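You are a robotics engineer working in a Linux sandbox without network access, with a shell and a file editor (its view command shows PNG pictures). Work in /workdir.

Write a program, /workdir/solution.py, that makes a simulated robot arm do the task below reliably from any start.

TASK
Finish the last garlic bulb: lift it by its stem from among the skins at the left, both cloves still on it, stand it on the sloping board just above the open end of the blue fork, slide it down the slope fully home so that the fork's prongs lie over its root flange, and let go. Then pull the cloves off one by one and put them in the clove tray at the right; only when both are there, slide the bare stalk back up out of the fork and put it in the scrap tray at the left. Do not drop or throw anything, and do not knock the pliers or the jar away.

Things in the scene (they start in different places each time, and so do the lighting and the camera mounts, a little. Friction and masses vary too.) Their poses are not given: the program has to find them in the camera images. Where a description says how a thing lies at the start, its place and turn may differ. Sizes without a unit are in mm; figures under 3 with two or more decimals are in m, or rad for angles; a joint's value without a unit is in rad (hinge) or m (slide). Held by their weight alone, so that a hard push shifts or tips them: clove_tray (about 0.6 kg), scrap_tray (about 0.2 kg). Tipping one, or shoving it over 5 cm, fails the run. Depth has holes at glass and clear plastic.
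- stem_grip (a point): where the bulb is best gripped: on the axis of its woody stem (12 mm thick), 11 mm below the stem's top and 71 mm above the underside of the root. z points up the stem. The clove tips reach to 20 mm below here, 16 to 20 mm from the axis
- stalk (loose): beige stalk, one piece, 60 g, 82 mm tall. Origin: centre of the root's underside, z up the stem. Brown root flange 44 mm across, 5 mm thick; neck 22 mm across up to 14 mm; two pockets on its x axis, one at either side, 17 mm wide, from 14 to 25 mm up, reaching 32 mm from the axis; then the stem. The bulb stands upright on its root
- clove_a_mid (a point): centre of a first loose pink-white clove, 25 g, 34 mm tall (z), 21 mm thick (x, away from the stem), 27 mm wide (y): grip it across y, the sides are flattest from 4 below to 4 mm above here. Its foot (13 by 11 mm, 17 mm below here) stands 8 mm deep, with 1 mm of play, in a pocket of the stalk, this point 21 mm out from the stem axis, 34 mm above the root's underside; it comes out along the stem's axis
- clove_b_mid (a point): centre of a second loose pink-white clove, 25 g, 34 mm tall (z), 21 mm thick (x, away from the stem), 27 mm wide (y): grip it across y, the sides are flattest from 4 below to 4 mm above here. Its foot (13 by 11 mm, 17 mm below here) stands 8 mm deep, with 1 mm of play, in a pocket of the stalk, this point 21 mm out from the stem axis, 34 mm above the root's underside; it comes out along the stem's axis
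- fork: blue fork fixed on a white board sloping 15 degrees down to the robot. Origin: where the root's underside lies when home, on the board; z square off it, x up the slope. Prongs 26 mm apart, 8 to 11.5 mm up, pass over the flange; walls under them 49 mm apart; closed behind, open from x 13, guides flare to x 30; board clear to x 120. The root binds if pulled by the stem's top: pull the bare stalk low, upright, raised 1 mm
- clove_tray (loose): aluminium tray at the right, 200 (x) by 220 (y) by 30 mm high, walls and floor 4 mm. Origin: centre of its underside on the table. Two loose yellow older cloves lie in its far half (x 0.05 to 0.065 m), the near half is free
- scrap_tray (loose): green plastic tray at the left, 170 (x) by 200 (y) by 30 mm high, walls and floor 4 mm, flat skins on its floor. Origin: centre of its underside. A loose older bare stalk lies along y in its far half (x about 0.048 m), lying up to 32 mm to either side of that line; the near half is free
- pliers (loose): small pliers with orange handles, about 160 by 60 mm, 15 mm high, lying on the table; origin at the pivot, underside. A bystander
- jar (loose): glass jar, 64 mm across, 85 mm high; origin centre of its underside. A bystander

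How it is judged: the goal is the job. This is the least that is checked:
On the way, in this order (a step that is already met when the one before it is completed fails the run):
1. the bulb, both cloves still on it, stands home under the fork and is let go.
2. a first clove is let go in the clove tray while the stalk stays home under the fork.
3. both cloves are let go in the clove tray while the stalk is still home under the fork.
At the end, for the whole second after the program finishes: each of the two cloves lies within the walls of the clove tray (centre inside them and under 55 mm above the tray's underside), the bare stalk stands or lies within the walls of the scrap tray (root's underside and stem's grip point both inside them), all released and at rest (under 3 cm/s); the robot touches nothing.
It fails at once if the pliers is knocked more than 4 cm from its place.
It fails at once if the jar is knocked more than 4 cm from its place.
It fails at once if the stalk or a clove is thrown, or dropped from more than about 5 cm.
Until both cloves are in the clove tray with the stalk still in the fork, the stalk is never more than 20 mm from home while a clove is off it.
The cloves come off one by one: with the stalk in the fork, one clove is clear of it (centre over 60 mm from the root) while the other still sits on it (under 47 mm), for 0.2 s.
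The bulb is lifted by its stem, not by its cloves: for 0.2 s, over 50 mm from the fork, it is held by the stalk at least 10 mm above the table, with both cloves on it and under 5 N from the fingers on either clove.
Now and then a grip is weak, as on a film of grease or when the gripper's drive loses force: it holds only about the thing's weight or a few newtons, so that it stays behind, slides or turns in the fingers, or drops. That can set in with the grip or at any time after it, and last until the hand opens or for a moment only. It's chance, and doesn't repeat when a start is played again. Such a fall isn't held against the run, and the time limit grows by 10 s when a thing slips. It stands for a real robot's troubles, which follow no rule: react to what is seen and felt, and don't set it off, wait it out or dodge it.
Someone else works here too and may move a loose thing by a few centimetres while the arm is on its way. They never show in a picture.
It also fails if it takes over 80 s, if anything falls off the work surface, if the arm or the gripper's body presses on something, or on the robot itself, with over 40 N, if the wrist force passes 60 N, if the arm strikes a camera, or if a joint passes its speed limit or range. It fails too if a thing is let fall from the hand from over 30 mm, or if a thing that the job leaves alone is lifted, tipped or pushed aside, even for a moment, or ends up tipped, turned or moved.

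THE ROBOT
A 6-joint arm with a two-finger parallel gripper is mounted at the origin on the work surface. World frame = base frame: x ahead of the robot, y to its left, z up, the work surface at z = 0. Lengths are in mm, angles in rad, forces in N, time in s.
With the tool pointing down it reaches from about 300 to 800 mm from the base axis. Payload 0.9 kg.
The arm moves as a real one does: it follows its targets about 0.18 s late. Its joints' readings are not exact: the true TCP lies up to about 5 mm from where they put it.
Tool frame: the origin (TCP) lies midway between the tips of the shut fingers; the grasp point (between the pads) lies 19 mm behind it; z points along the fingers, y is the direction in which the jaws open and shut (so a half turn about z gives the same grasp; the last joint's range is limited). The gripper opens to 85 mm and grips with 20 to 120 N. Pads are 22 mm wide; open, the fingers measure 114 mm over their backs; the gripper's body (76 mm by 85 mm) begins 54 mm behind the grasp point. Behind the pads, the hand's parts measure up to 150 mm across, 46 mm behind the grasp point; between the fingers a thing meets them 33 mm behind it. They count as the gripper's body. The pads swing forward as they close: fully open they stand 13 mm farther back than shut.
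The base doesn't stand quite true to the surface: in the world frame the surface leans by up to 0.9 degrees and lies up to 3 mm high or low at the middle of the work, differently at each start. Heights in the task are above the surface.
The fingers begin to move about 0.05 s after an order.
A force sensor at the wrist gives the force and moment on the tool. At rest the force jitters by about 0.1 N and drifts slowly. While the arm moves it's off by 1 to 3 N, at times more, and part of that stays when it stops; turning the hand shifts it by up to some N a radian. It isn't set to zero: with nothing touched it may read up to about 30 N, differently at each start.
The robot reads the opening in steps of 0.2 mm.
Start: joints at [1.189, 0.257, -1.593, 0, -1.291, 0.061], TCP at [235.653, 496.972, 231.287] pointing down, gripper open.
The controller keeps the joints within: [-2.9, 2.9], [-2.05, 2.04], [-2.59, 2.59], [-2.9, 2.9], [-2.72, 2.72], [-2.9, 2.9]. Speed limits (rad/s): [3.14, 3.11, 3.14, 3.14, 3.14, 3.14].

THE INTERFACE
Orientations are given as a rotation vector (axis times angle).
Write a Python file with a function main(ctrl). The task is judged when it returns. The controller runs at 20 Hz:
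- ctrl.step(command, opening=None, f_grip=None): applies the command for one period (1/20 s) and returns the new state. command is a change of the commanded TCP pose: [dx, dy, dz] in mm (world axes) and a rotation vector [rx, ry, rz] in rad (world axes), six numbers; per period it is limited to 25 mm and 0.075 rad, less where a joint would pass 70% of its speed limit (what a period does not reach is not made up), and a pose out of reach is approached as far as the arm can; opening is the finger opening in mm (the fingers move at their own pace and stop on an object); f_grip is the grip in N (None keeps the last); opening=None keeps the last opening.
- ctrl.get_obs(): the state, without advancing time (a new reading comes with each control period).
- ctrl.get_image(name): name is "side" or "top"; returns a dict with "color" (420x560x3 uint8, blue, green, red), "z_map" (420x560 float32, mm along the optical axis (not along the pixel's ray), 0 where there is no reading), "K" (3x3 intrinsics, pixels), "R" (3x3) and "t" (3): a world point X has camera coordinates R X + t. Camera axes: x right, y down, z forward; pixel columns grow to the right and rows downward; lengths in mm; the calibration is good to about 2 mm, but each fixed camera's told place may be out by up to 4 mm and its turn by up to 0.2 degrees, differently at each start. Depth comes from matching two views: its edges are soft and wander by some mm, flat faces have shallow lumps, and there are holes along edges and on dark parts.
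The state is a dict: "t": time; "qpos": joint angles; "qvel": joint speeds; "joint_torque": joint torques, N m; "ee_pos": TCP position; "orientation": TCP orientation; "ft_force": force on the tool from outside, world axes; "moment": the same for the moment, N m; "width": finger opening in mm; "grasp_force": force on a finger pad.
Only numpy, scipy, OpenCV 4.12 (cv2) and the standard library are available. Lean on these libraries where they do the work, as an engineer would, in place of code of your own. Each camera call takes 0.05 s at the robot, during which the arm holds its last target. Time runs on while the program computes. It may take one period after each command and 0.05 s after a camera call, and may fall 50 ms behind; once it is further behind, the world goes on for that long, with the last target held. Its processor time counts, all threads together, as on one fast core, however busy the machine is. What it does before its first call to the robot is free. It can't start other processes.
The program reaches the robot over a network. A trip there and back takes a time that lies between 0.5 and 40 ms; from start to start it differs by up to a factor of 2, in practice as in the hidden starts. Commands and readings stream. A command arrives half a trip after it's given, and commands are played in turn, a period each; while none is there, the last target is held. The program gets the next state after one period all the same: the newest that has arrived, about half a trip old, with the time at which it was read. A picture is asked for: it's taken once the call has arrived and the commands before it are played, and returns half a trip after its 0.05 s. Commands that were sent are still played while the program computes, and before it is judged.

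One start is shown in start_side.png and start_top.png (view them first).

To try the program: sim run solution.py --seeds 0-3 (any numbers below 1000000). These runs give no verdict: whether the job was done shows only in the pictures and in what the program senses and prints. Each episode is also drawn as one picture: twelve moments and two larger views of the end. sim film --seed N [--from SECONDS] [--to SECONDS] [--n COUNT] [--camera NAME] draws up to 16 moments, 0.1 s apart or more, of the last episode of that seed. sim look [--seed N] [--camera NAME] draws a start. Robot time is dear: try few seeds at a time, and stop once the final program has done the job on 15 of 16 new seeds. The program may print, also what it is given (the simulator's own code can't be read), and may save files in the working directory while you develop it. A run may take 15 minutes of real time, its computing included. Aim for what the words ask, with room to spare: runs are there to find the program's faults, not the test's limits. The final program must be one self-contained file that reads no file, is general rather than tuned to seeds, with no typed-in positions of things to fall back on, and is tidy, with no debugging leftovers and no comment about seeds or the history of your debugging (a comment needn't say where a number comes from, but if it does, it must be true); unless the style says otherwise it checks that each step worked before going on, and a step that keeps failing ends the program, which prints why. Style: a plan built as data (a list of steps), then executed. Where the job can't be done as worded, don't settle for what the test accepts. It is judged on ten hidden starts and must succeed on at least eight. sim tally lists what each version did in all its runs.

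View /workdir/start_side.png

View /workdir/start_top.png

```bash
cd /workdir; ls -la; sim --help; sim run --help; sim film --help; sim look --help; nproc; python3 -V; python3 -c "import matplotlib"
```

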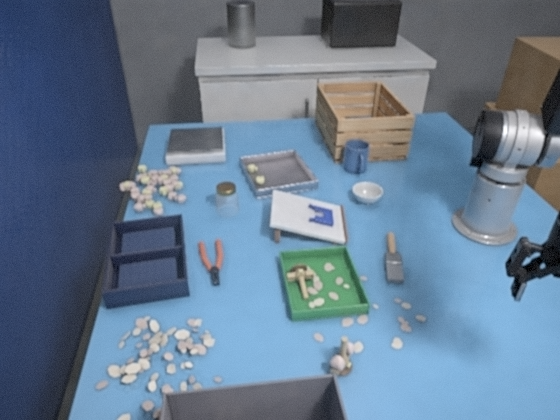

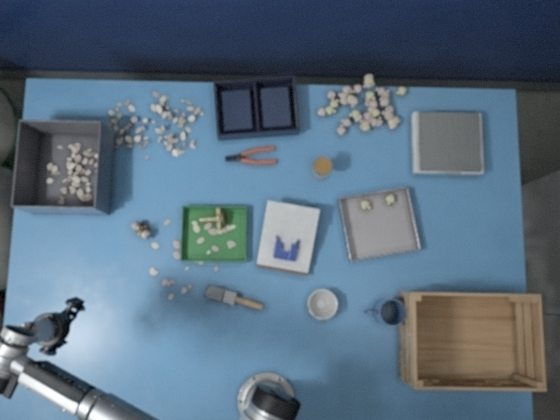

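```text
total 640
drwxr-xr-x  3 agent agent   4096 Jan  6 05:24 .
drwxr-xr-x 23 root  root    4096 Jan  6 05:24 ..
drwxr-xr-x  2 agent agent   4096 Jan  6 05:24 pics
-rw-r--r--  1 agent agent 337594 Jan  1  1970 start_side.png
-rw-r--r--  1 agent agent 300597 Jan  1  1970 start_top.png
usage: sim [-h] {run,look,film,tally} ...

positional arguments:
  {run,look,film,tally}

options:
  -h, --help            show this help message and exit
usage: sim run [-h] [--seeds SEEDS] [--film] program

positional arguments:
  program

options:
  -h, --help     show this help message and exit
  --seeds SEEDS
  --film
usage: sim film [-h] [--seed SEED] [--from START] [--to STOP] [--n N]
                [--camera CAMERA]

options:
  -h, --help       show this help message and exit
  --seed SEED
  --from START
  --to STOP
  --n N
  --camera CAMERA
usage: sim look [-h] [--seed SEED] [--camera CAMERA]

options:
  -h, --help       show this help message and exit
  --seed SEED
  --camera CAMERA
4
Python 3.13.15
Traceback (most recent call last):
  File "<string>", line 1, in <module>
    import matplotlib
ModuleNotFoundError: No module named 'matplotlib'
```

```bash
cd /workdir; mkdir -p data; cat > cap.py <<'E'
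import numpy as np, pickle, time, os
def main(ctrl):
    o=ctrl.get_obs(); print(o)
    ims=[]
    for i in range(6):
        ims.append({n:ctrl.get_image(n) for n in ('top','side')})
    print(ctrl.get_obs()['t'])
    k=len(os.listdir('data'))
    pickle.dump((o,ims),open(f'data/s{k}.pkl','wb'))
    print(k)
    for n in ('top','side'):
        im=ims[0][n]; print(n,im['K'],im['R'],-im['R'].T@im['t'])
E
sim run cap.py --seeds 0-3; ls data pics
```

```text
seed 0: ran (2.23 s)
  peaks (forces smoothed over 0.04 s; joint_speed as a share of its limit): {'wrist_N': 0.07, 'joint_speed': 0.0}
  printed:
    {'t': 0.0, 'qpos': array([ 1.18859845e+00,  2.57657892e-01, -1.59394663e+00,  6.94220451e-05,
           -1.29109915e+00,  6.05925875e-02]), 'qvel': array([ 0.00183888, -0.00110478, -0.00418909, -0.0015759 , -0.00230336,
           -0.00043575]), 'joint_torque': array([ 8.71755645e-03, -2.63201262e+01,  1.67433482e+01, -6.41101037e-01,
           -2.07661838e-02,  2.71168601e-02]), 'ee_pos': array([235.52274867, 496.70025091, 230.74531796]), 'orientation': array([ 2.65454165e+00,  1.67906794e+00, -1.47669322e-03]), 'ft_force': array([  8.20819857,  15.9036018 , -26.6466619 ]), 'moment': array([ 0.36753039, -0.47804933, -0.17055938]), 'grasp_force': 0.0, 'width': 85.476}
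    0.925
    0
    top [[515.97467285   0.         276.77735163]
     [  0.         515.97467285 209.97189188]
     [  0.           0.           1.        ]] [[-0.00590294 -0.99995636 -0.00724103]
     [-0.98979058  0.00687383 -0.14236348]
     [ 0.14240704  0.00632674 -0.98978796]] [ 346.25551708  -33.08913532 1579.21984637]
    side [[441.6334116    0.         282.48536873]
     [  0.         441.6334116  208.88097615]
     [  0.           0.           1.        ]] [[-0.99221383  0.12330964  0.01750543]
     [ 0.05629328  0.56939413 -0.82013498]
     [-0.11109804 -0.81276384 -0.57190224]] [692.74368433 906.75568732 727.32283237]
seed 1: ran (2.13 s)
  peaks (forces smoothed over 0.04 s; joint_speed as a share of its limit): {'wrist_N': 0.02, 'joint_speed': 0.0}
  printed:
    {'t': 0.0, 'qpos': array([ 1.18860762e+00,  2.57654235e-01, -1.59397018e+00,  6.81568468e-05,
           -1.29110166e+00,  6.06017416e-02]), 'qvel': array([-6.89174502e-04,  5.64530810e-04, -2.39281704e-03,  5.55540447e-05,
            2.41195751e-03,  3.51521655e-03]), 'joint_torque': array([ -0.19164462, -26.0127039 ,  12.9863775 ,  -0.64810307,
             0.07921048,   0.06308463]), 'ee_pos': array([235.51448448, 496.69217654, 230.73691886]), 'orientation': array([ 2.65452942e+00,  1.67906088e+00, -1.50409348e-03]), 'ft_force': array([  2.40351928, -15.07050174,  -6.86875047]), 'moment': array([-0.14777517,  0.07371187, -0.19167362]), 'grasp_force': 0.0, 'width': 85.476}
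    0.8167
    1
    top [[515.97467285   0.         276.77735163]
     [  0.         515.97467285 209.97189188]
     [  0.           0.           1.        ]] [[-2.00833341e-02 -9.99795359e-01 -2.42905174e-03]
     [-9.90422715e-01  2.02268860e-02 -1.36578619e-01]
     [ 1.36599802e-01 -3.37166014e-04 -9.90626257e-01]] [ 350.70078807   -8.7703453  1601.80703124]
    side [[441.6334116    0.         282.48536873]
     [  0.         441.6334116  208.88097615]
     [  0.           0.           1.        ]] [[-0.9885093   0.15101729 -0.00656848]
     [ 0.09148325  0.56309623 -0.82131203]
     [-0.12033363 -0.81247548 -0.57044141]] [701.13475395 927.93337544 728.51841961]
seed 2: ran (2.33 s)
  peaks (forces smoothed over 0.04 s; joint_speed as a share of its limit): {'wrist_N': 0.07, 'joint_speed': 0.0}
  printed:
    {'t': 0.0, 'qpos': array([ 1.18860515e+00,  2.57662795e-01, -1.59394888e+00,  6.88061543e-05,
           -1.29110078e+00,  6.06044865e-02]), 'qvel': array([-0.00099798, -0.00157313,  0.00254261,  0.00068268,  0.00066642,
           -0.00236007]), 'joint_torque': array([ 5.87691480e-02, -2.65609243e+01,  1.67219218e+01, -6.38202599e-01,
           -2.05913178e-02, -4.88149301e-02]), 'ee_pos': array([235.51896507, 496.70021175, 230.74165732]), 'orientation': array([ 2.65454111e+00,  1.67905826e+00, -1.48732792e-03]), 'ft_force': array([ -0.61256639,  -5.81750711, -22.84326316]), 'moment': array([ 0.2267882 ,  0.2983409 , -0.07992482]), 'grasp_force': 0.0, 'width': 85.476}
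    1.0083
    3
    top [[515.97467285   0.         276.77735163]
     [  0.         515.97467285 209.97189188]
     [  0.           0.           1.        ]] [[ 0.01477747 -0.99983088  0.01094679]
     [-0.98881695 -0.01623779 -0.14824767]
     [ 0.14840035 -0.00863365 -0.98888968]] [ 336.26080884   -8.84573695 1601.27915505]
    side [[441.6334116    0.         282.48536873]
     [  0.         441.6334116  208.88097615]
     [  0.           0.           1.        ]] [[-0.99385315  0.11066868  0.00289007]
     [ 0.06270757  0.58427156 -0.80913195]
     [-0.09123415 -0.80397711 -0.58761989]] [685.79514195 922.15265322 762.08178145]
seed 3: ran (2.28 s)
  peaks (forces smoothed over 0.04 s; joint_speed as a share of its limit): {'wrist_N': 0.1, 'joint_speed': 0.0}
  printed:
    {'t': 0.0, 'qpos': array([ 1.18859426e+00,  2.57661779e-01, -1.59395229e+00,  6.52371090e-05,
           -1.29109269e+00,  6.05996546e-02]), 'qvel': array([-0.00176722,  0.0016841 ,  0.00076064,  0.00181208, -0.0016643 ,
           -0.0016574 ]), 'joint_torque': array([ 2.80692157e-01, -2.66300241e+01,  1.67120552e+01, -5.36180891e-01,
            1.25337533e-02, -9.66347217e-03]), 'ee_pos': array([235.52576257, 496.69826335, 230.74085197]), 'orientation': array([ 2.65454584e+00,  1.67905182e+00, -1.47692486e-03]), 'ft_force': array([ 7.47896247, -0.07530431,  0.61009219]), 'moment': array([-0.00841153, -0.0966847 , -0.04128724]), 'grasp_force': 0.0, 'width': 85.476}
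    0.9583
    2
    top [[515.97467285   0.         276.77735163]
     [  0.         515.97467285 209.97189188]
     [  0.           0.           1.        ]] [[ 0.02328847 -0.99968795 -0.0090363 ]
     [-0.99017518 -0.02181838 -0.13811978]
     [ 0.13787952  0.01216411 -0.99037431]] [ 329.9120567   -16.01150691 1598.10895298]
    side [[441.6334116    0.         282.48536873]
     [  0.         441.6334116  208.88097615]
     [  0.           0.           1.        ]] [[-0.99251934  0.12190415 -0.00668855]
     [ 0.07254969  0.54484956 -0.83538943]
     [-0.09819318 -0.82962542 -0.54961784]] [661.45249083 931.63268902 720.1230835 ]
4 run
data:
s0.pkl
s1.pkl
s2.pkl
s3.pkl

pics:
```

```bash
cd /workdir; cat > v.py <<'E'
import numpy as np,pickle,cv2
def proj(im,X):
    p=im['K']@(im['R']@np.array(X,float)+im['t']);return p[:2]/p[2]
def cloud(im,z):
    v,u=np.mgrid[:420,:560]
    r=np.stack([u,v,np.ones_like(u)],-1)@np.linalg.inv(im['K']).T
    return (r*z[...,None]-im['t'])@im['R']
rows={'top':[],'side':[]}
for k in range(4):
    o,ims=pickle.load(open(f'data/s{k}.pkl','rb'))
    for n in rows:
        c=np.mean([i[n]['color'] for i in ims],0).astype(np.uint8)
        zs=np.array([i[n]['z_map'] for i in ims]); z=zs.sum(0)/np.maximum((zs>0).sum(0),1)
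        P=cloud(ims[0][n],z)
        h=cv2.applyColorMap(np.clip((P[...,2]+10)*2.5,0,255).astype(np.uint8),cv2.COLORMAP_TURBO);h[z==0]=0
        sl=np.s_[160:300,100:450] if n=='top' else np.s_[130:400,220:420]
        f=2.8 if n=='top' else 2.4
        rows[n].append(np.concatenate([cv2.resize(a[sl],None,fx=f,fy=f,interpolation=cv2.INTER_CUBIC) for a in (c,h)],1 if n=='top' else 0))
        m=(zs>0).all(0)
        print(n,np.median(zs.std(0)[m]), np.std([i[n]['color'] for i in ims],0).mean())
cv2.imwrite('pics/t.png',np.concatenate(rows['top'],0));cv2.imwrite('pics/s.png',np.concatenate(rows['side'],1))
E
python3 v.py
```

View /workdir/pics/t.png

View /workdir/pics/s.png

```text
top 3.926626 1.3025193891273494
side 3.5466914 2.2215111582953195
top 4.041179 1.3425342145005341
side 3.4333434 2.17410789072058
top 3.9433928 1.3538523032129948
side 3.55475 2.321828668928144
top 4.0529804 1.4355653628344929
side 3.683119 2.098540775720807
```

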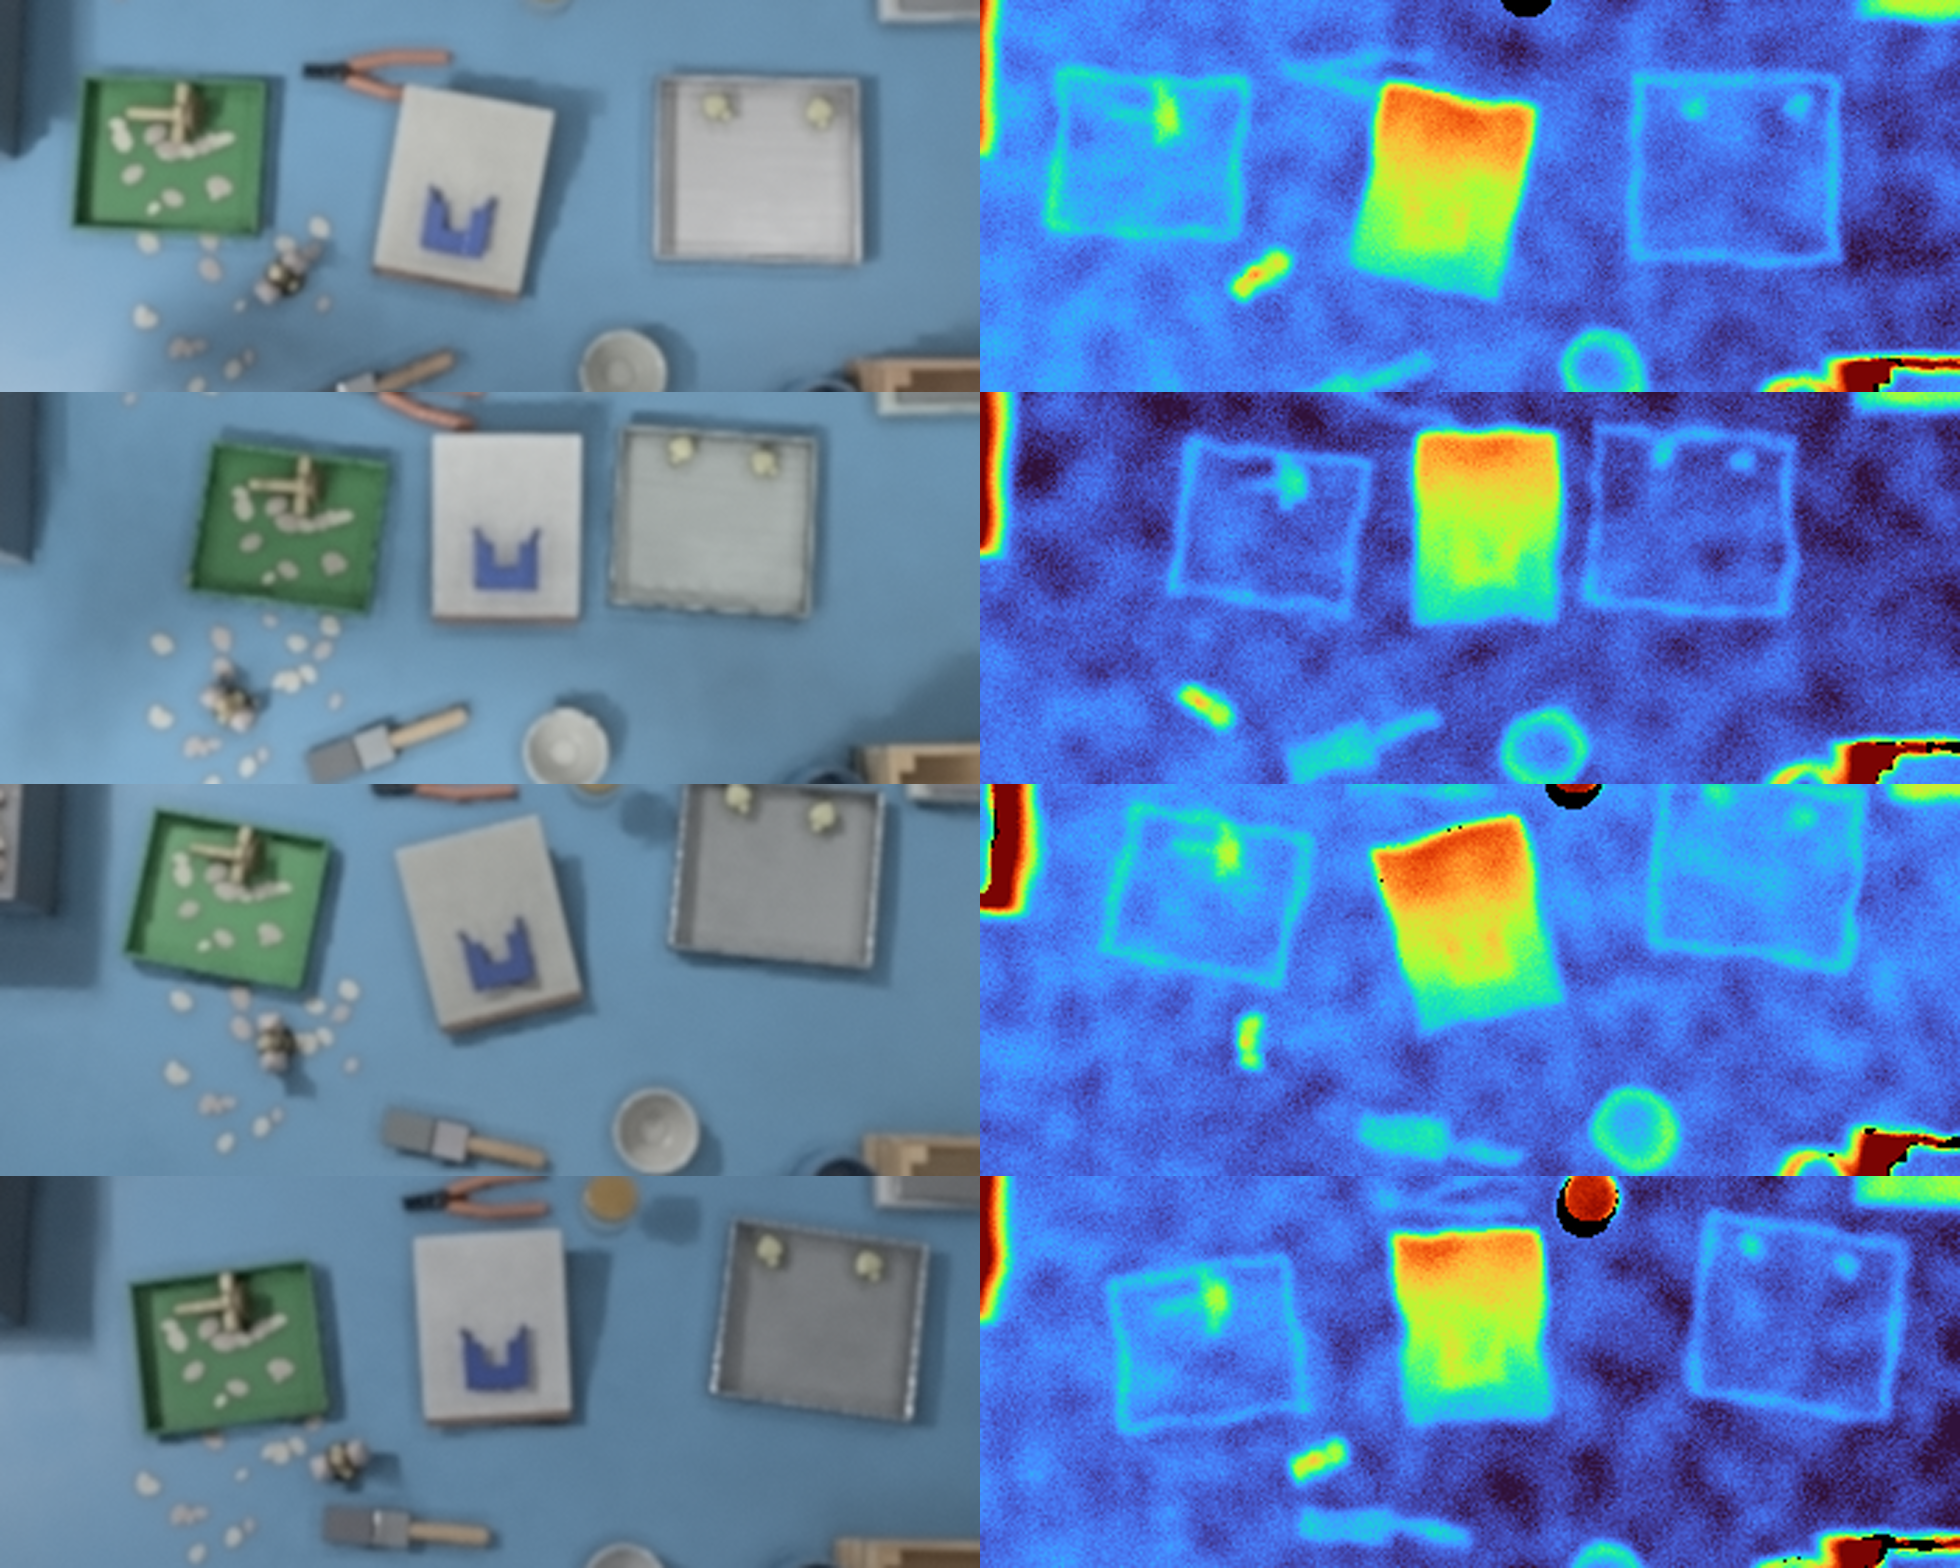

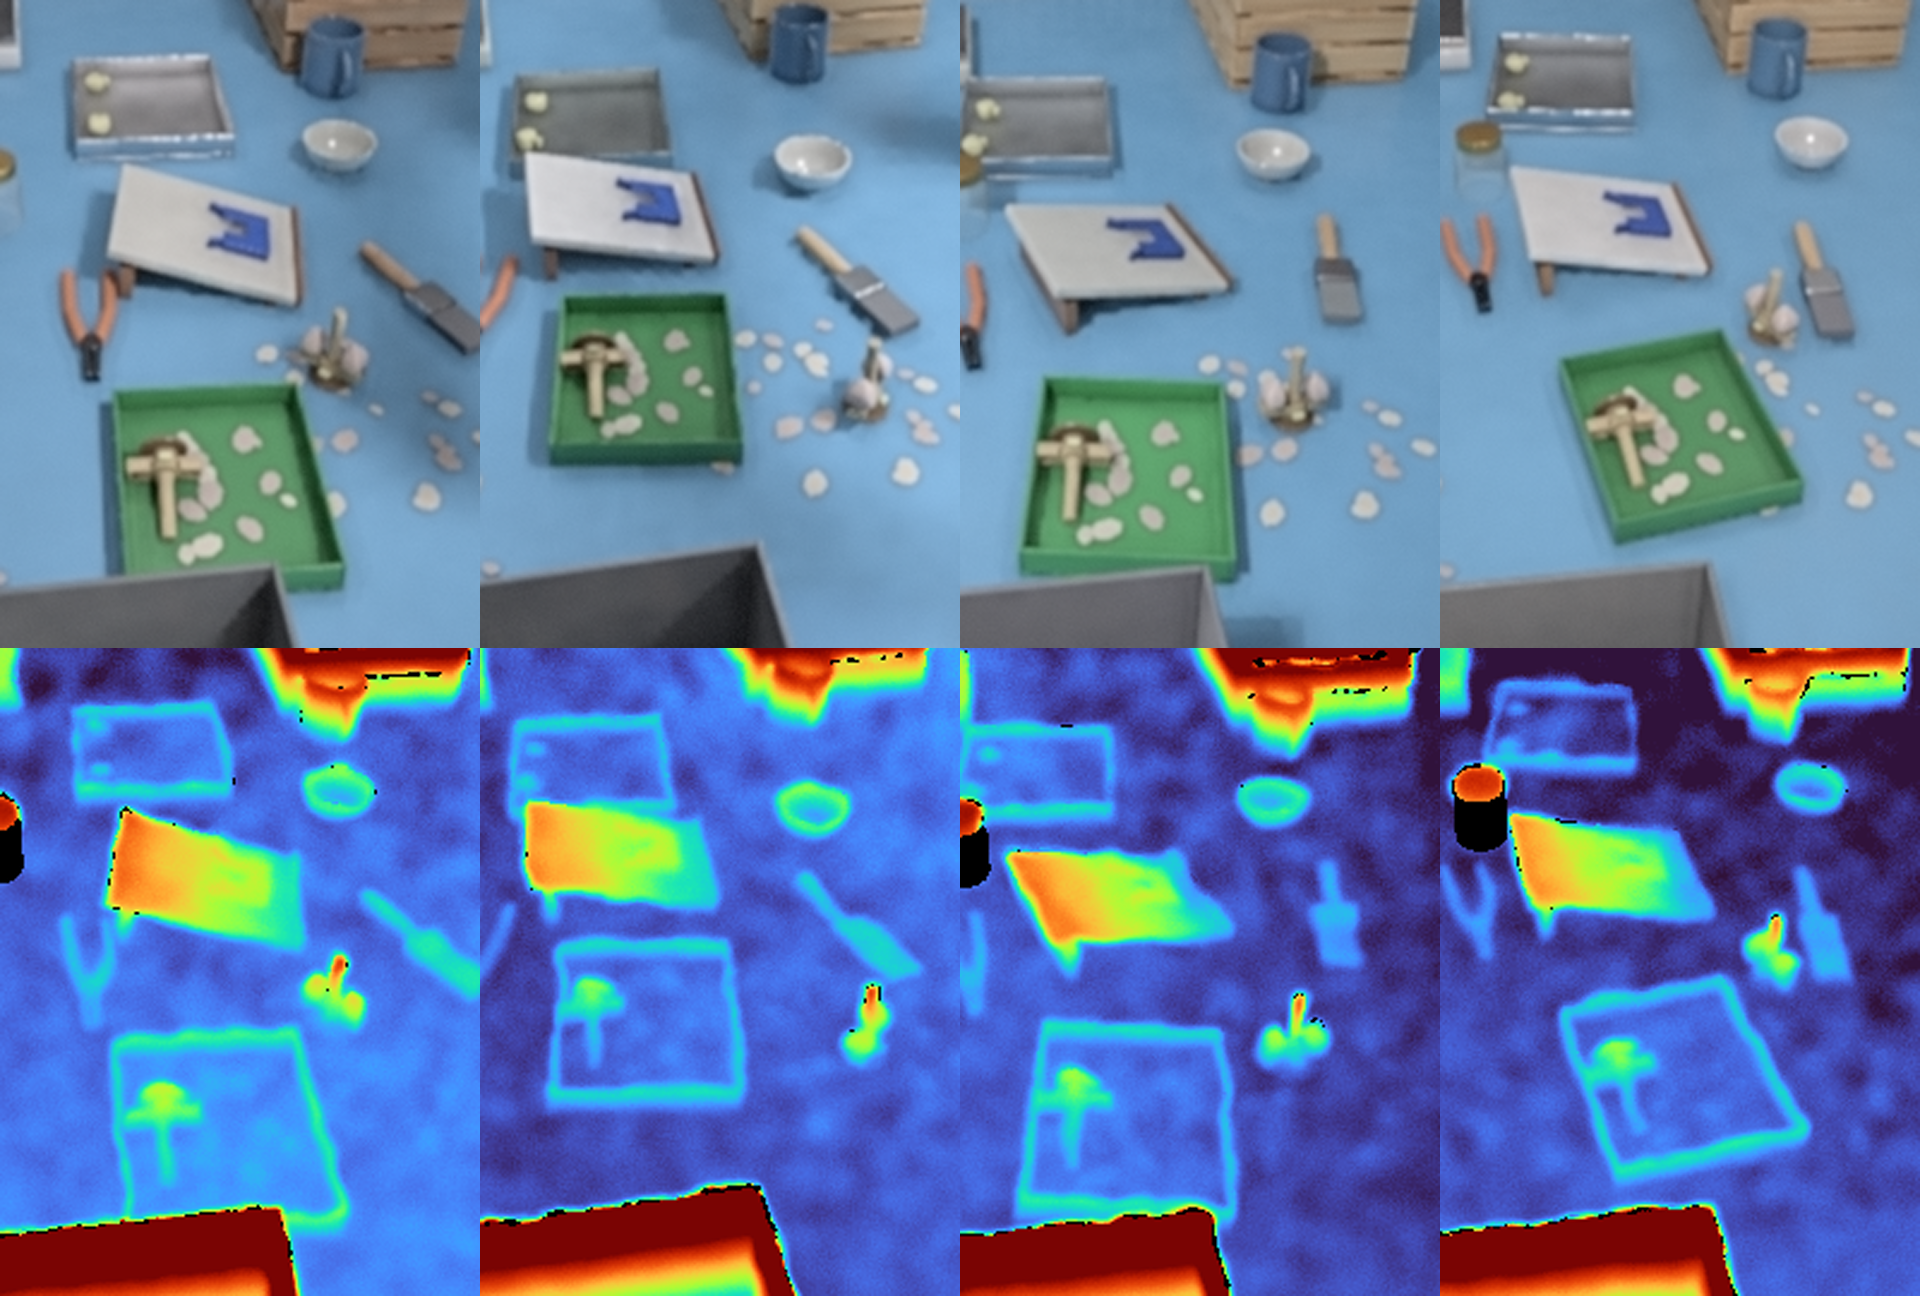

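```bash
cd /workdir; cat > v2.py <<'E'
import numpy as np,pickle,cv2
def proj(im,X):
    p=im['K']@(im['R']@np.array(X,float)+im['t']);return p[:2]/p[2]
B={'top':[(100+283/2.8,160+275/2.8),(100+228/2.8,160+310/2.8),(100+272/2.8,160+258/2.8),(100+342/2.8,160+286/2.8)],
 'side':[(220+335/2.4,130+350/2.4),(220+390/2.4,130+380/2.4),(220+335/2.4,130+390/2.4),(220+332/2.4,130+310/2.4)]}
F={'top':[(100+458/2.8,160+225/2.8),(100+505/2.8,160+170/2.8),(100+497/2.8,160+175/2.8),(100+495/2.8,160+185/2.8)],
 'side':[(220+240/2.4,130+232/2.4),(220+170/2.4,130+200/2.4),(220+185/2.4,130+240/2.4),(220+198/2.4,130+215/2.4)]}
out=[]
for k in range(4):
    o,ims=pickle.load(open(f'data/s{k}.pkl','rb'));r=[]
    for D in (B,F):
      for n in ('top','side'):
        c=np.mean([i[n]['color'] for i in ims],0).astype(np.uint8)
        u,v=map(int,D[n][k]);s=22
        r.append(cv2.resize(c[v-s:v+s,u-s:u+s],None,fx=10,fy=10,interpolation=cv2.INTER_CUBIC))
    out.append(np.concatenate(r,1))
cv2.imwrite('pics/t.png',np.concatenate(out,0))
E
python3 v2.py; sim look --seed 0 --camera side; sim look --seed 0 --camera foo
```

View /workdir/pics/t.png

```text
picture: /workdir/pics/look_1.png
refused: cameras: side, top
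```

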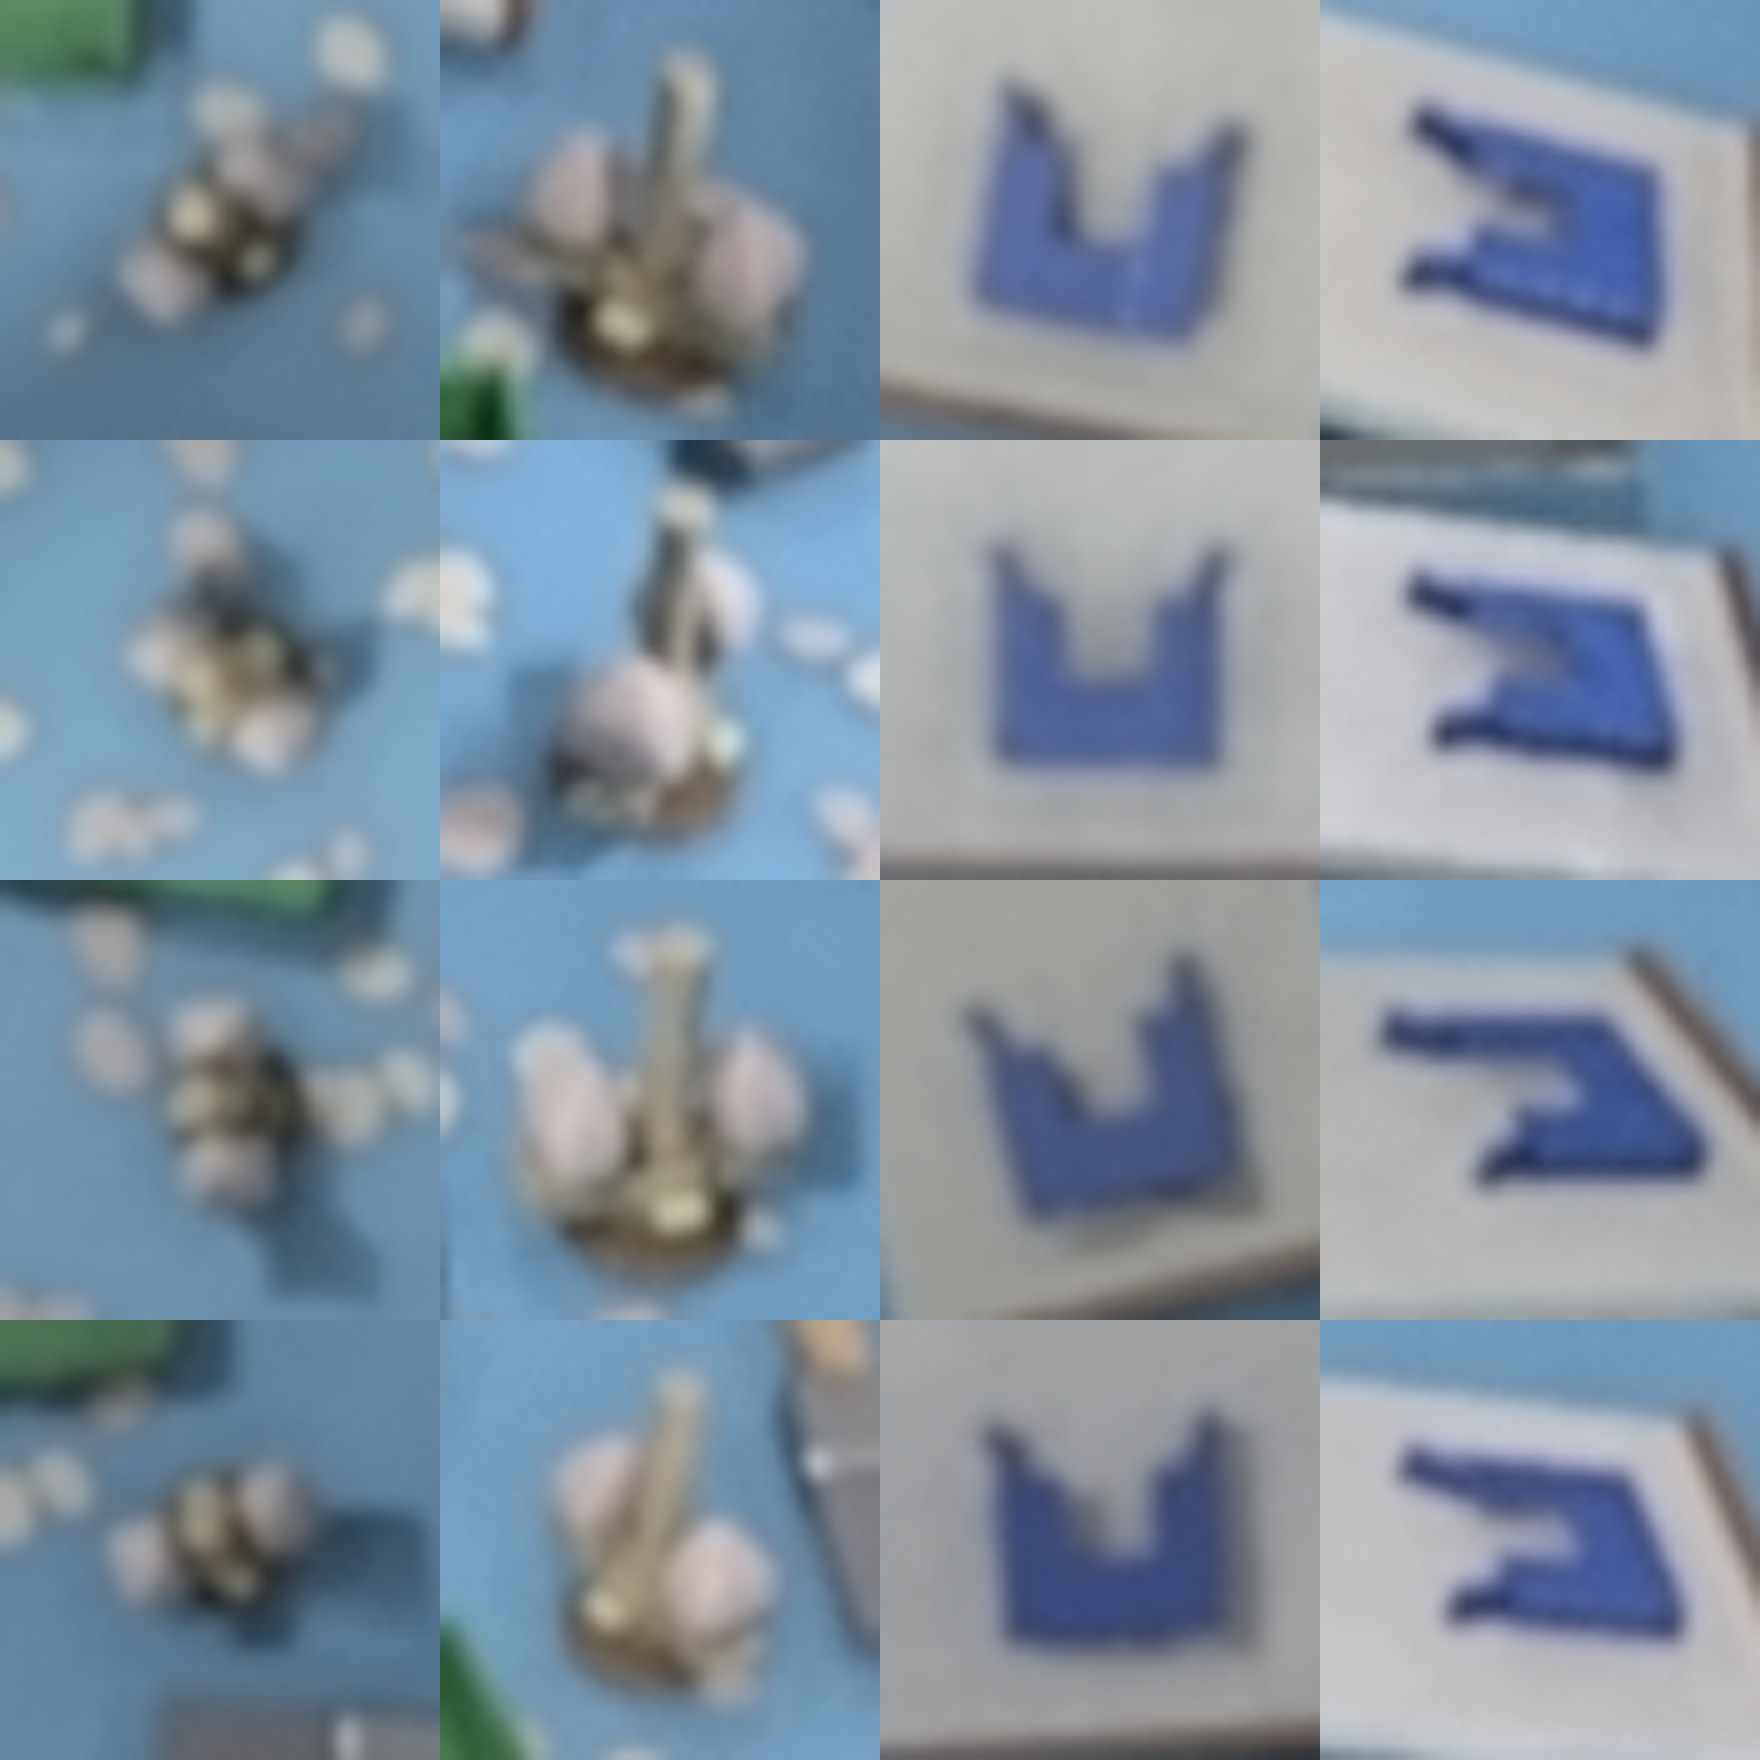

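```bash
cd /workdir; cat > ex1.py <<'E'
import numpy as np, pickle
from scipy.spatial.transform import Rotation as Rot
def down(yaw): return Rot.from_euler('z',yaw)*Rot.from_euler('x',np.pi)
def main(ctrl):
    o=ctrl.get_obs(); S={'p':o['ee_pos'].copy(),'R':Rot.from_rotvec(o['orientation'])}
    log=[];shots=[]
    def step(p,R,op=None):
        o=ctrl.step(np.r_[p-S['p'],(R*S['R'].inv()).as_rotvec()],op); S['p']=p;S['R']=R
        log.append(dict(o,cp=p));return o
    def move(p,R,op=None,v=350,n0=8):
        p=np.array(p,float);p0,R0=S['p'],S['R'];w=(R*R0.inv()).as_rotvec()
        n=int(max(1.5*np.linalg.norm(p-p0)/v,1.5*np.linalg.norm(w)/1.3,.3)*20)+1
        for i in range(1,n+1):
            s=i/n;s=s*s*(3-2*s);step(p0+s*(p-p0),Rot.from_rotvec(w*s)*R0,op)
        for i in range(n0):o=step(p,R)
        print(o['t'],o['ee_pos']-p,o['ft_force'],o['qpos'])
        return o
    def shot():
        shots.append((ctrl.get_obs(),[{n:ctrl.get_image(n) for n in('top','side')} for _ in range(2)]))
    shot()
    for p,R,op in [((400,260,130),down(0),85),((400,260,130),down(0),0),((400,260,130),down(np.pi/2),0),((400,260,130),down(np.pi/2),40),
       ((400,260,110),Rot.from_rotvec(np.array([.5,-.87,0])*.35)*down(.5),0),
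       ((400,260,110),Rot.from_rotvec(np.array([.5,-.87,0])*.7)*down(.5),0),
       ((400,260,110),Rot.from_rotvec(np.array([0,-1,0])*.7)*down(0),0),
       ((560,-30,130),Rot.from_rotvec(np.array([0,-1,0])*.7)*down(0),0),
       ((560,-30,130),Rot.from_rotvec(np.array([0,-1,0])*.26)*down(0),0)]:
        move(p,R,op,n0=12);shot()
    R=S['R'];o=move((580,-30,85),R);f0=o['ft_force']
    for i in range(100):
        o=step(S['p']+R.apply([0,0,.5]),R);d=o['ft_force']-f0
        if np.linalg.norm(d)>5:break
    for i in range(10):o=step(S['p'],R)
    shot()
    for i in range(20):o=step(S['p']-R.apply([0,0,.2]),R)
    for l in log[-50:]:print(round(l['t'],2),l['cp'].round(2),l['ee_pos'].round(2),(l['ft_force']-f0).round(1))
    pickle.dump((log,shots),open('ex1.pkl','wb'))
E
sim run ex1.py --seeds 0
cat > v3.py <<'E'
import numpy as np,pickle,cv2
def proj(im,X):
    p=im['K']@(im['R']@np.array(X,float)+im['t']);return p[:2]/p[2]
log,shots=pickle.load(open('ex1.pkl','rb'))
T=[]
for o,ims in shots[1:]:
  for n in('top','side'):
    c=np.mean([i[n]['color'] for i in ims],0).astype(np.uint8);p=proj(ims[0][n],o['ee_pos']);u,v=p.astype(int);s=38
    a=cv2.resize(c[v-s:v+s,u-s:u+s],None,fx=5,fy=5,interpolation=cv2.INTER_CUBIC)
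    cv2.circle(a,tuple(((p-[u-s,v-s]+.5)*5).astype(int)),3,(0,0,255),-1);T.append(a)
cv2.imwrite('pics/t.png',np.concatenate([np.concatenate(T[i:i+4],1) for i in range(0,20,4)],0))
E
python3 v3.py
```

View /workdir/pics/t.png

```text
seed 0: stopped at 21.63 s: the program stopped with an error, or used up its computing time (21.63 s)
  peaks (forces smoothed over 0.04 s; joint_speed as a share of its limit): {'wrist_N': 25.12, 'joint_speed': 0.66}
  printed:
    Traceback (most recent call last):
      File "/workdir/ex1.py", line 36, in main
        pickle.dump((log,shots),open('ex1.pkl','wb'))
        ~~~~~~~~~~~^^^^^^^^^^^^^^^^^^^^^^^^^^^^^^^^^^
    OSError: [Errno 27] File too large
    2.25 [-0.1355982   0.88857743  0.81266528] [  8.72860335  15.67283122 -27.06269227] [ 6.47863938e-01  1.88680695e-01 -1.91335069e+00  5.26579099e-05
     -1.03810661e+00  6.47303779e-01]
    3.5167 [0.13248344 0.29113294 0.56667186] [  8.77623997  15.47122543 -27.10897121] [ 6.46950967e-01  1.89104513e-01 -1.91353755e+00 -7.14593529e-04
     -1.03801968e+00  6.47341879e-01]
    6.275 [ 0.33815813 -0.14883685  0.32353842] [  7.78459348  16.13293221 -26.77081097] [ 6.45951329e-01  1.89618828e-01 -1.91353284e+00 -7.11289336e-04
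     -1.03801236e+00 -9.25260617e-01]
    7.5417 [0.02923357 0.19168046 0.25595111] [  7.80498271  16.50205365 -26.68346696] [ 6.45949556e-01  1.89616410e-01 -1.91353382e+00  1.01842936e-03
     -1.03801624e+00 -9.25374349e-01]
    9.75 [0.26075969 0.09463663 0.44180385] [  8.53009332  15.26481801 -26.41183499] [ 0.68089503  0.00543929 -2.22782452 -0.10244863 -0.56300296  0.25913257]
    11.1167 [ 3.44347812 -1.80033523  1.62076164] [  8.24454989  15.46103638 -26.30344966] [ 0.67906829 -0.10010697 -2.50021659 -0.76609435 -0.15045507  0.90901613]
    12.625 [ 3.67806809 -3.13555295  1.33249521] [  8.798222    15.44060604 -26.05866321] [ 0.88362687  0.00415462 -2.41794134 -1.08027825 -0.54205083  1.76428756]
    14.9917 [-1.51837992  6.832594    0.60535309] [  8.88616108  15.39204846 -26.27774094] [ 0.02174067  0.0584153  -2.22424205 -0.02960533 -0.22383995  0.02296138]
    16.45 [-1.47839746  6.33734912  0.86912821] [  8.65281483  15.28592278 -26.48646666] [ 0.01570454  0.24575034 -1.8578776   0.00378302 -0.84223204 -0.00967689]
    17.5167 [-1.62522392  6.37149628  1.07309965] [  8.73977139  14.99911618 -26.81557094] [ 0.01513616  0.35045671 -1.83587629  0.00433392 -0.76056842 -0.01084418]
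    18.87 [583.47 -30.    71.95] [581.54 -23.6   74.31] [0.1 0.4 0.3]
    18.92 [583.6  -30.    71.47] [581.66 -23.61  73.82] [0.4 0.3 0.3]
    18.97 [583.73 -30.    70.99] [581.8  -23.6   73.34] [0.2 0.3 0.2]
    19.02 [583.86 -30.    70.5 ] [581.92 -23.6   72.86] [ 0.3 -0.1  0.2]
    19.07 [583.98 -30.    70.02] [582.05 -23.6   72.37] [0.1 0.  0.2]
    19.12 [584.11 -30.    69.54] [582.18 -23.6   71.89] [0.3 0.3 0.6]
    19.17 [584.24 -30.    69.05] [582.31 -23.61  71.41] [0.3 0.5 0.4]
    19.22 [584.37 -30.    68.57] [582.44 -23.7   70.93] [0.1 0.6 0.5]
    19.27 [584.5  -30.    68.09] [582.56 -23.78  70.44] [-0.   0.4  0.2]
    19.32 [584.63 -30.    67.6 ] [582.69 -23.81  69.96] [0.  0.3 0.1]
    19.37 [584.76 -30.    67.12] [582.81 -23.81  69.47] [-0.2  0.2 -0. ]
    19.42 [584.88 -30.    66.64] [582.95 -23.81  69.  ] [0.1 0.3 0.2]
    19.47 [585.01 -30.    66.16] [583.07 -23.81  68.51] [-0.1  0.3  0.2]
    19.52 [585.14 -30.    65.67] [583.2  -23.81  68.03] [0.2 0.4 0.5]
    19.57 [585.27 -30.    65.19] [583.33 -23.81  67.54] [0.4 0.3 0.5]
    19.62 [585.4  -30.    64.71] [583.45 -23.74  67.05] [0.5 0.7 0.4]
    19.67 [585.53 -30.    64.22] [583.57 -23.72  66.56] [0.1 0.8 0.3]
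    19.72 [585.66 -30.    63.74] [583.7  -23.72  66.08] [0.  0.4 0.7]
    19.77 [585.78 -30.    63.26] [583.84 -23.72  65.6 ] [0.3 0.4 0.5]
    19.82 [585.91 -30.    62.77] [583.97 -23.73  65.18] [-1.9 -0.1  5.1]
    19.87 [585.91 -30.    62.77] [584.06 -23.74  65.05] [-7.3 -0.6 11.6]
    19.92 [585.91 -30.    62.77] [584.1  -23.74  64.99] [-10.4  -0.6  16.3]
    19.97 [585.91 -30.    62.77] [584.11 -23.75  64.96] [-12.2  -0.7  18.9]
    20.02 [585.91 -30.    62.77] [584.13 -23.75  64.95] [-13.3  -0.5  19.8]
    20.07 [585.91 -30.    62.77] [584.13 -23.74  64.94] [-13.6  -0.7  20.4]
    20.12 [585.91 -30.    62.77] [584.13 -23.75  64.94] [-14.1  -0.6  20.9]
    20.17 [585.91 -30.    62.77] [584.13 -23.75  64.94] [-14.1  -0.6  21. ]
    20.22 [585.91 -30.    62.77] [584.13 -23.75  64.94] [-14.1  -0.6  21.1]
    20.27 [585.91 -30.    62.77] [584.14 -23.75  64.94] [-14.1  -0.5  21. ]
    20.32 [585.91 -30.    62.77] [584.14 -23.75  64.94] [-14.1  -0.7  21.2]
    20.68 [585.86 -30.    62.97] [584.13 -23.75  64.93] [-14.1  -0.6  21. ]
    20.73 [585.81 -30.    63.16] [584.13 -23.75  64.93] [-14.3  -0.5  21.1]
    20.77 [585.76 -30.    63.35] [584.13 -23.75  64.93] [-14.2  -0.6  21. ]
    20.82 [585.71 -30.    63.55] [584.13 -23.75  64.93] [-14.2  -0.7  21.1]
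    20.88 [585.66 -30.    63.74] [584.13 -23.74  64.93] [-14.1  -0.7  21.1]
    20.93 [585.6  -30.    63.93] [584.13 -23.75  64.93] [-14.2  -0.5  21. ]
    20.98 [585.55 -30.    64.13] [584.13 -23.75  64.93] [-14.2  -0.6  21. ]
    21.02 [585.5  -30.    64.32] [584.12 -23.75  64.94] [-13.4  -0.5  20.7]
    21.07 [585.45 -30.    64.51] [584.12 -23.75  64.94] [-13.3  -0.5  20.6]
    21.12 [585.4  -30.    64.71] [584.12 -23.75  64.94] [-12.7  -0.6  20.4]
    21.18 [585.35 -30.    64.9 ] [584.11 -23.75  64.94] [-12.6  -0.6  20.5]
    21.23 [585.3  -30.    65.09] [584.1  -23.74  64.94] [-11.7  -0.7  20. ]
    21.27 [585.24 -30.    65.29] [584.09 -23.75  64.94] [-11.2  -0.4  19.9]
    21.32 [585.19 -30.    65.48] [584.09 -23.75  64.94] [-11.   -0.6  19.7]
    21.38 [585.14 -30.    65.67] [584.08 -23.75  64.95] [-10.6  -0.5  19.2]
    21.43 [585.09 -30.    65.87] [584.08 -23.75  64.97] [-9.7 -0.4 17.7]
    21.48 [585.04 -30.    66.06] [584.07 -23.75  64.97] [-9.4 -0.4 17.6]
    21.52 [584.99 -30.    66.25] [584.07 -23.74  64.97] [-8.9 -0.3 17.3]
    21.57 [584.94 -30.    66.45] [584.06 -23.74  64.98] [-8.4 -0.4 17.2]
    21.62 [584.88 -30.    66.64] [584.05 -23.74  64.98] [-8.1 -0.4 17. ]
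seed 0 drawn, picture: /workdir/pics/film_5_0.png
1 run
Traceback (most recent call last):
  File "/workdir/v3.py", line 4, in <module>
    log,shots=pickle.load(open('ex1.pkl','rb'))
              ~~~~~~~~~~~^^^^^^^^^^^^^^^^^^^^^^
_pickle.UnpicklingError: pickle data was truncated
```

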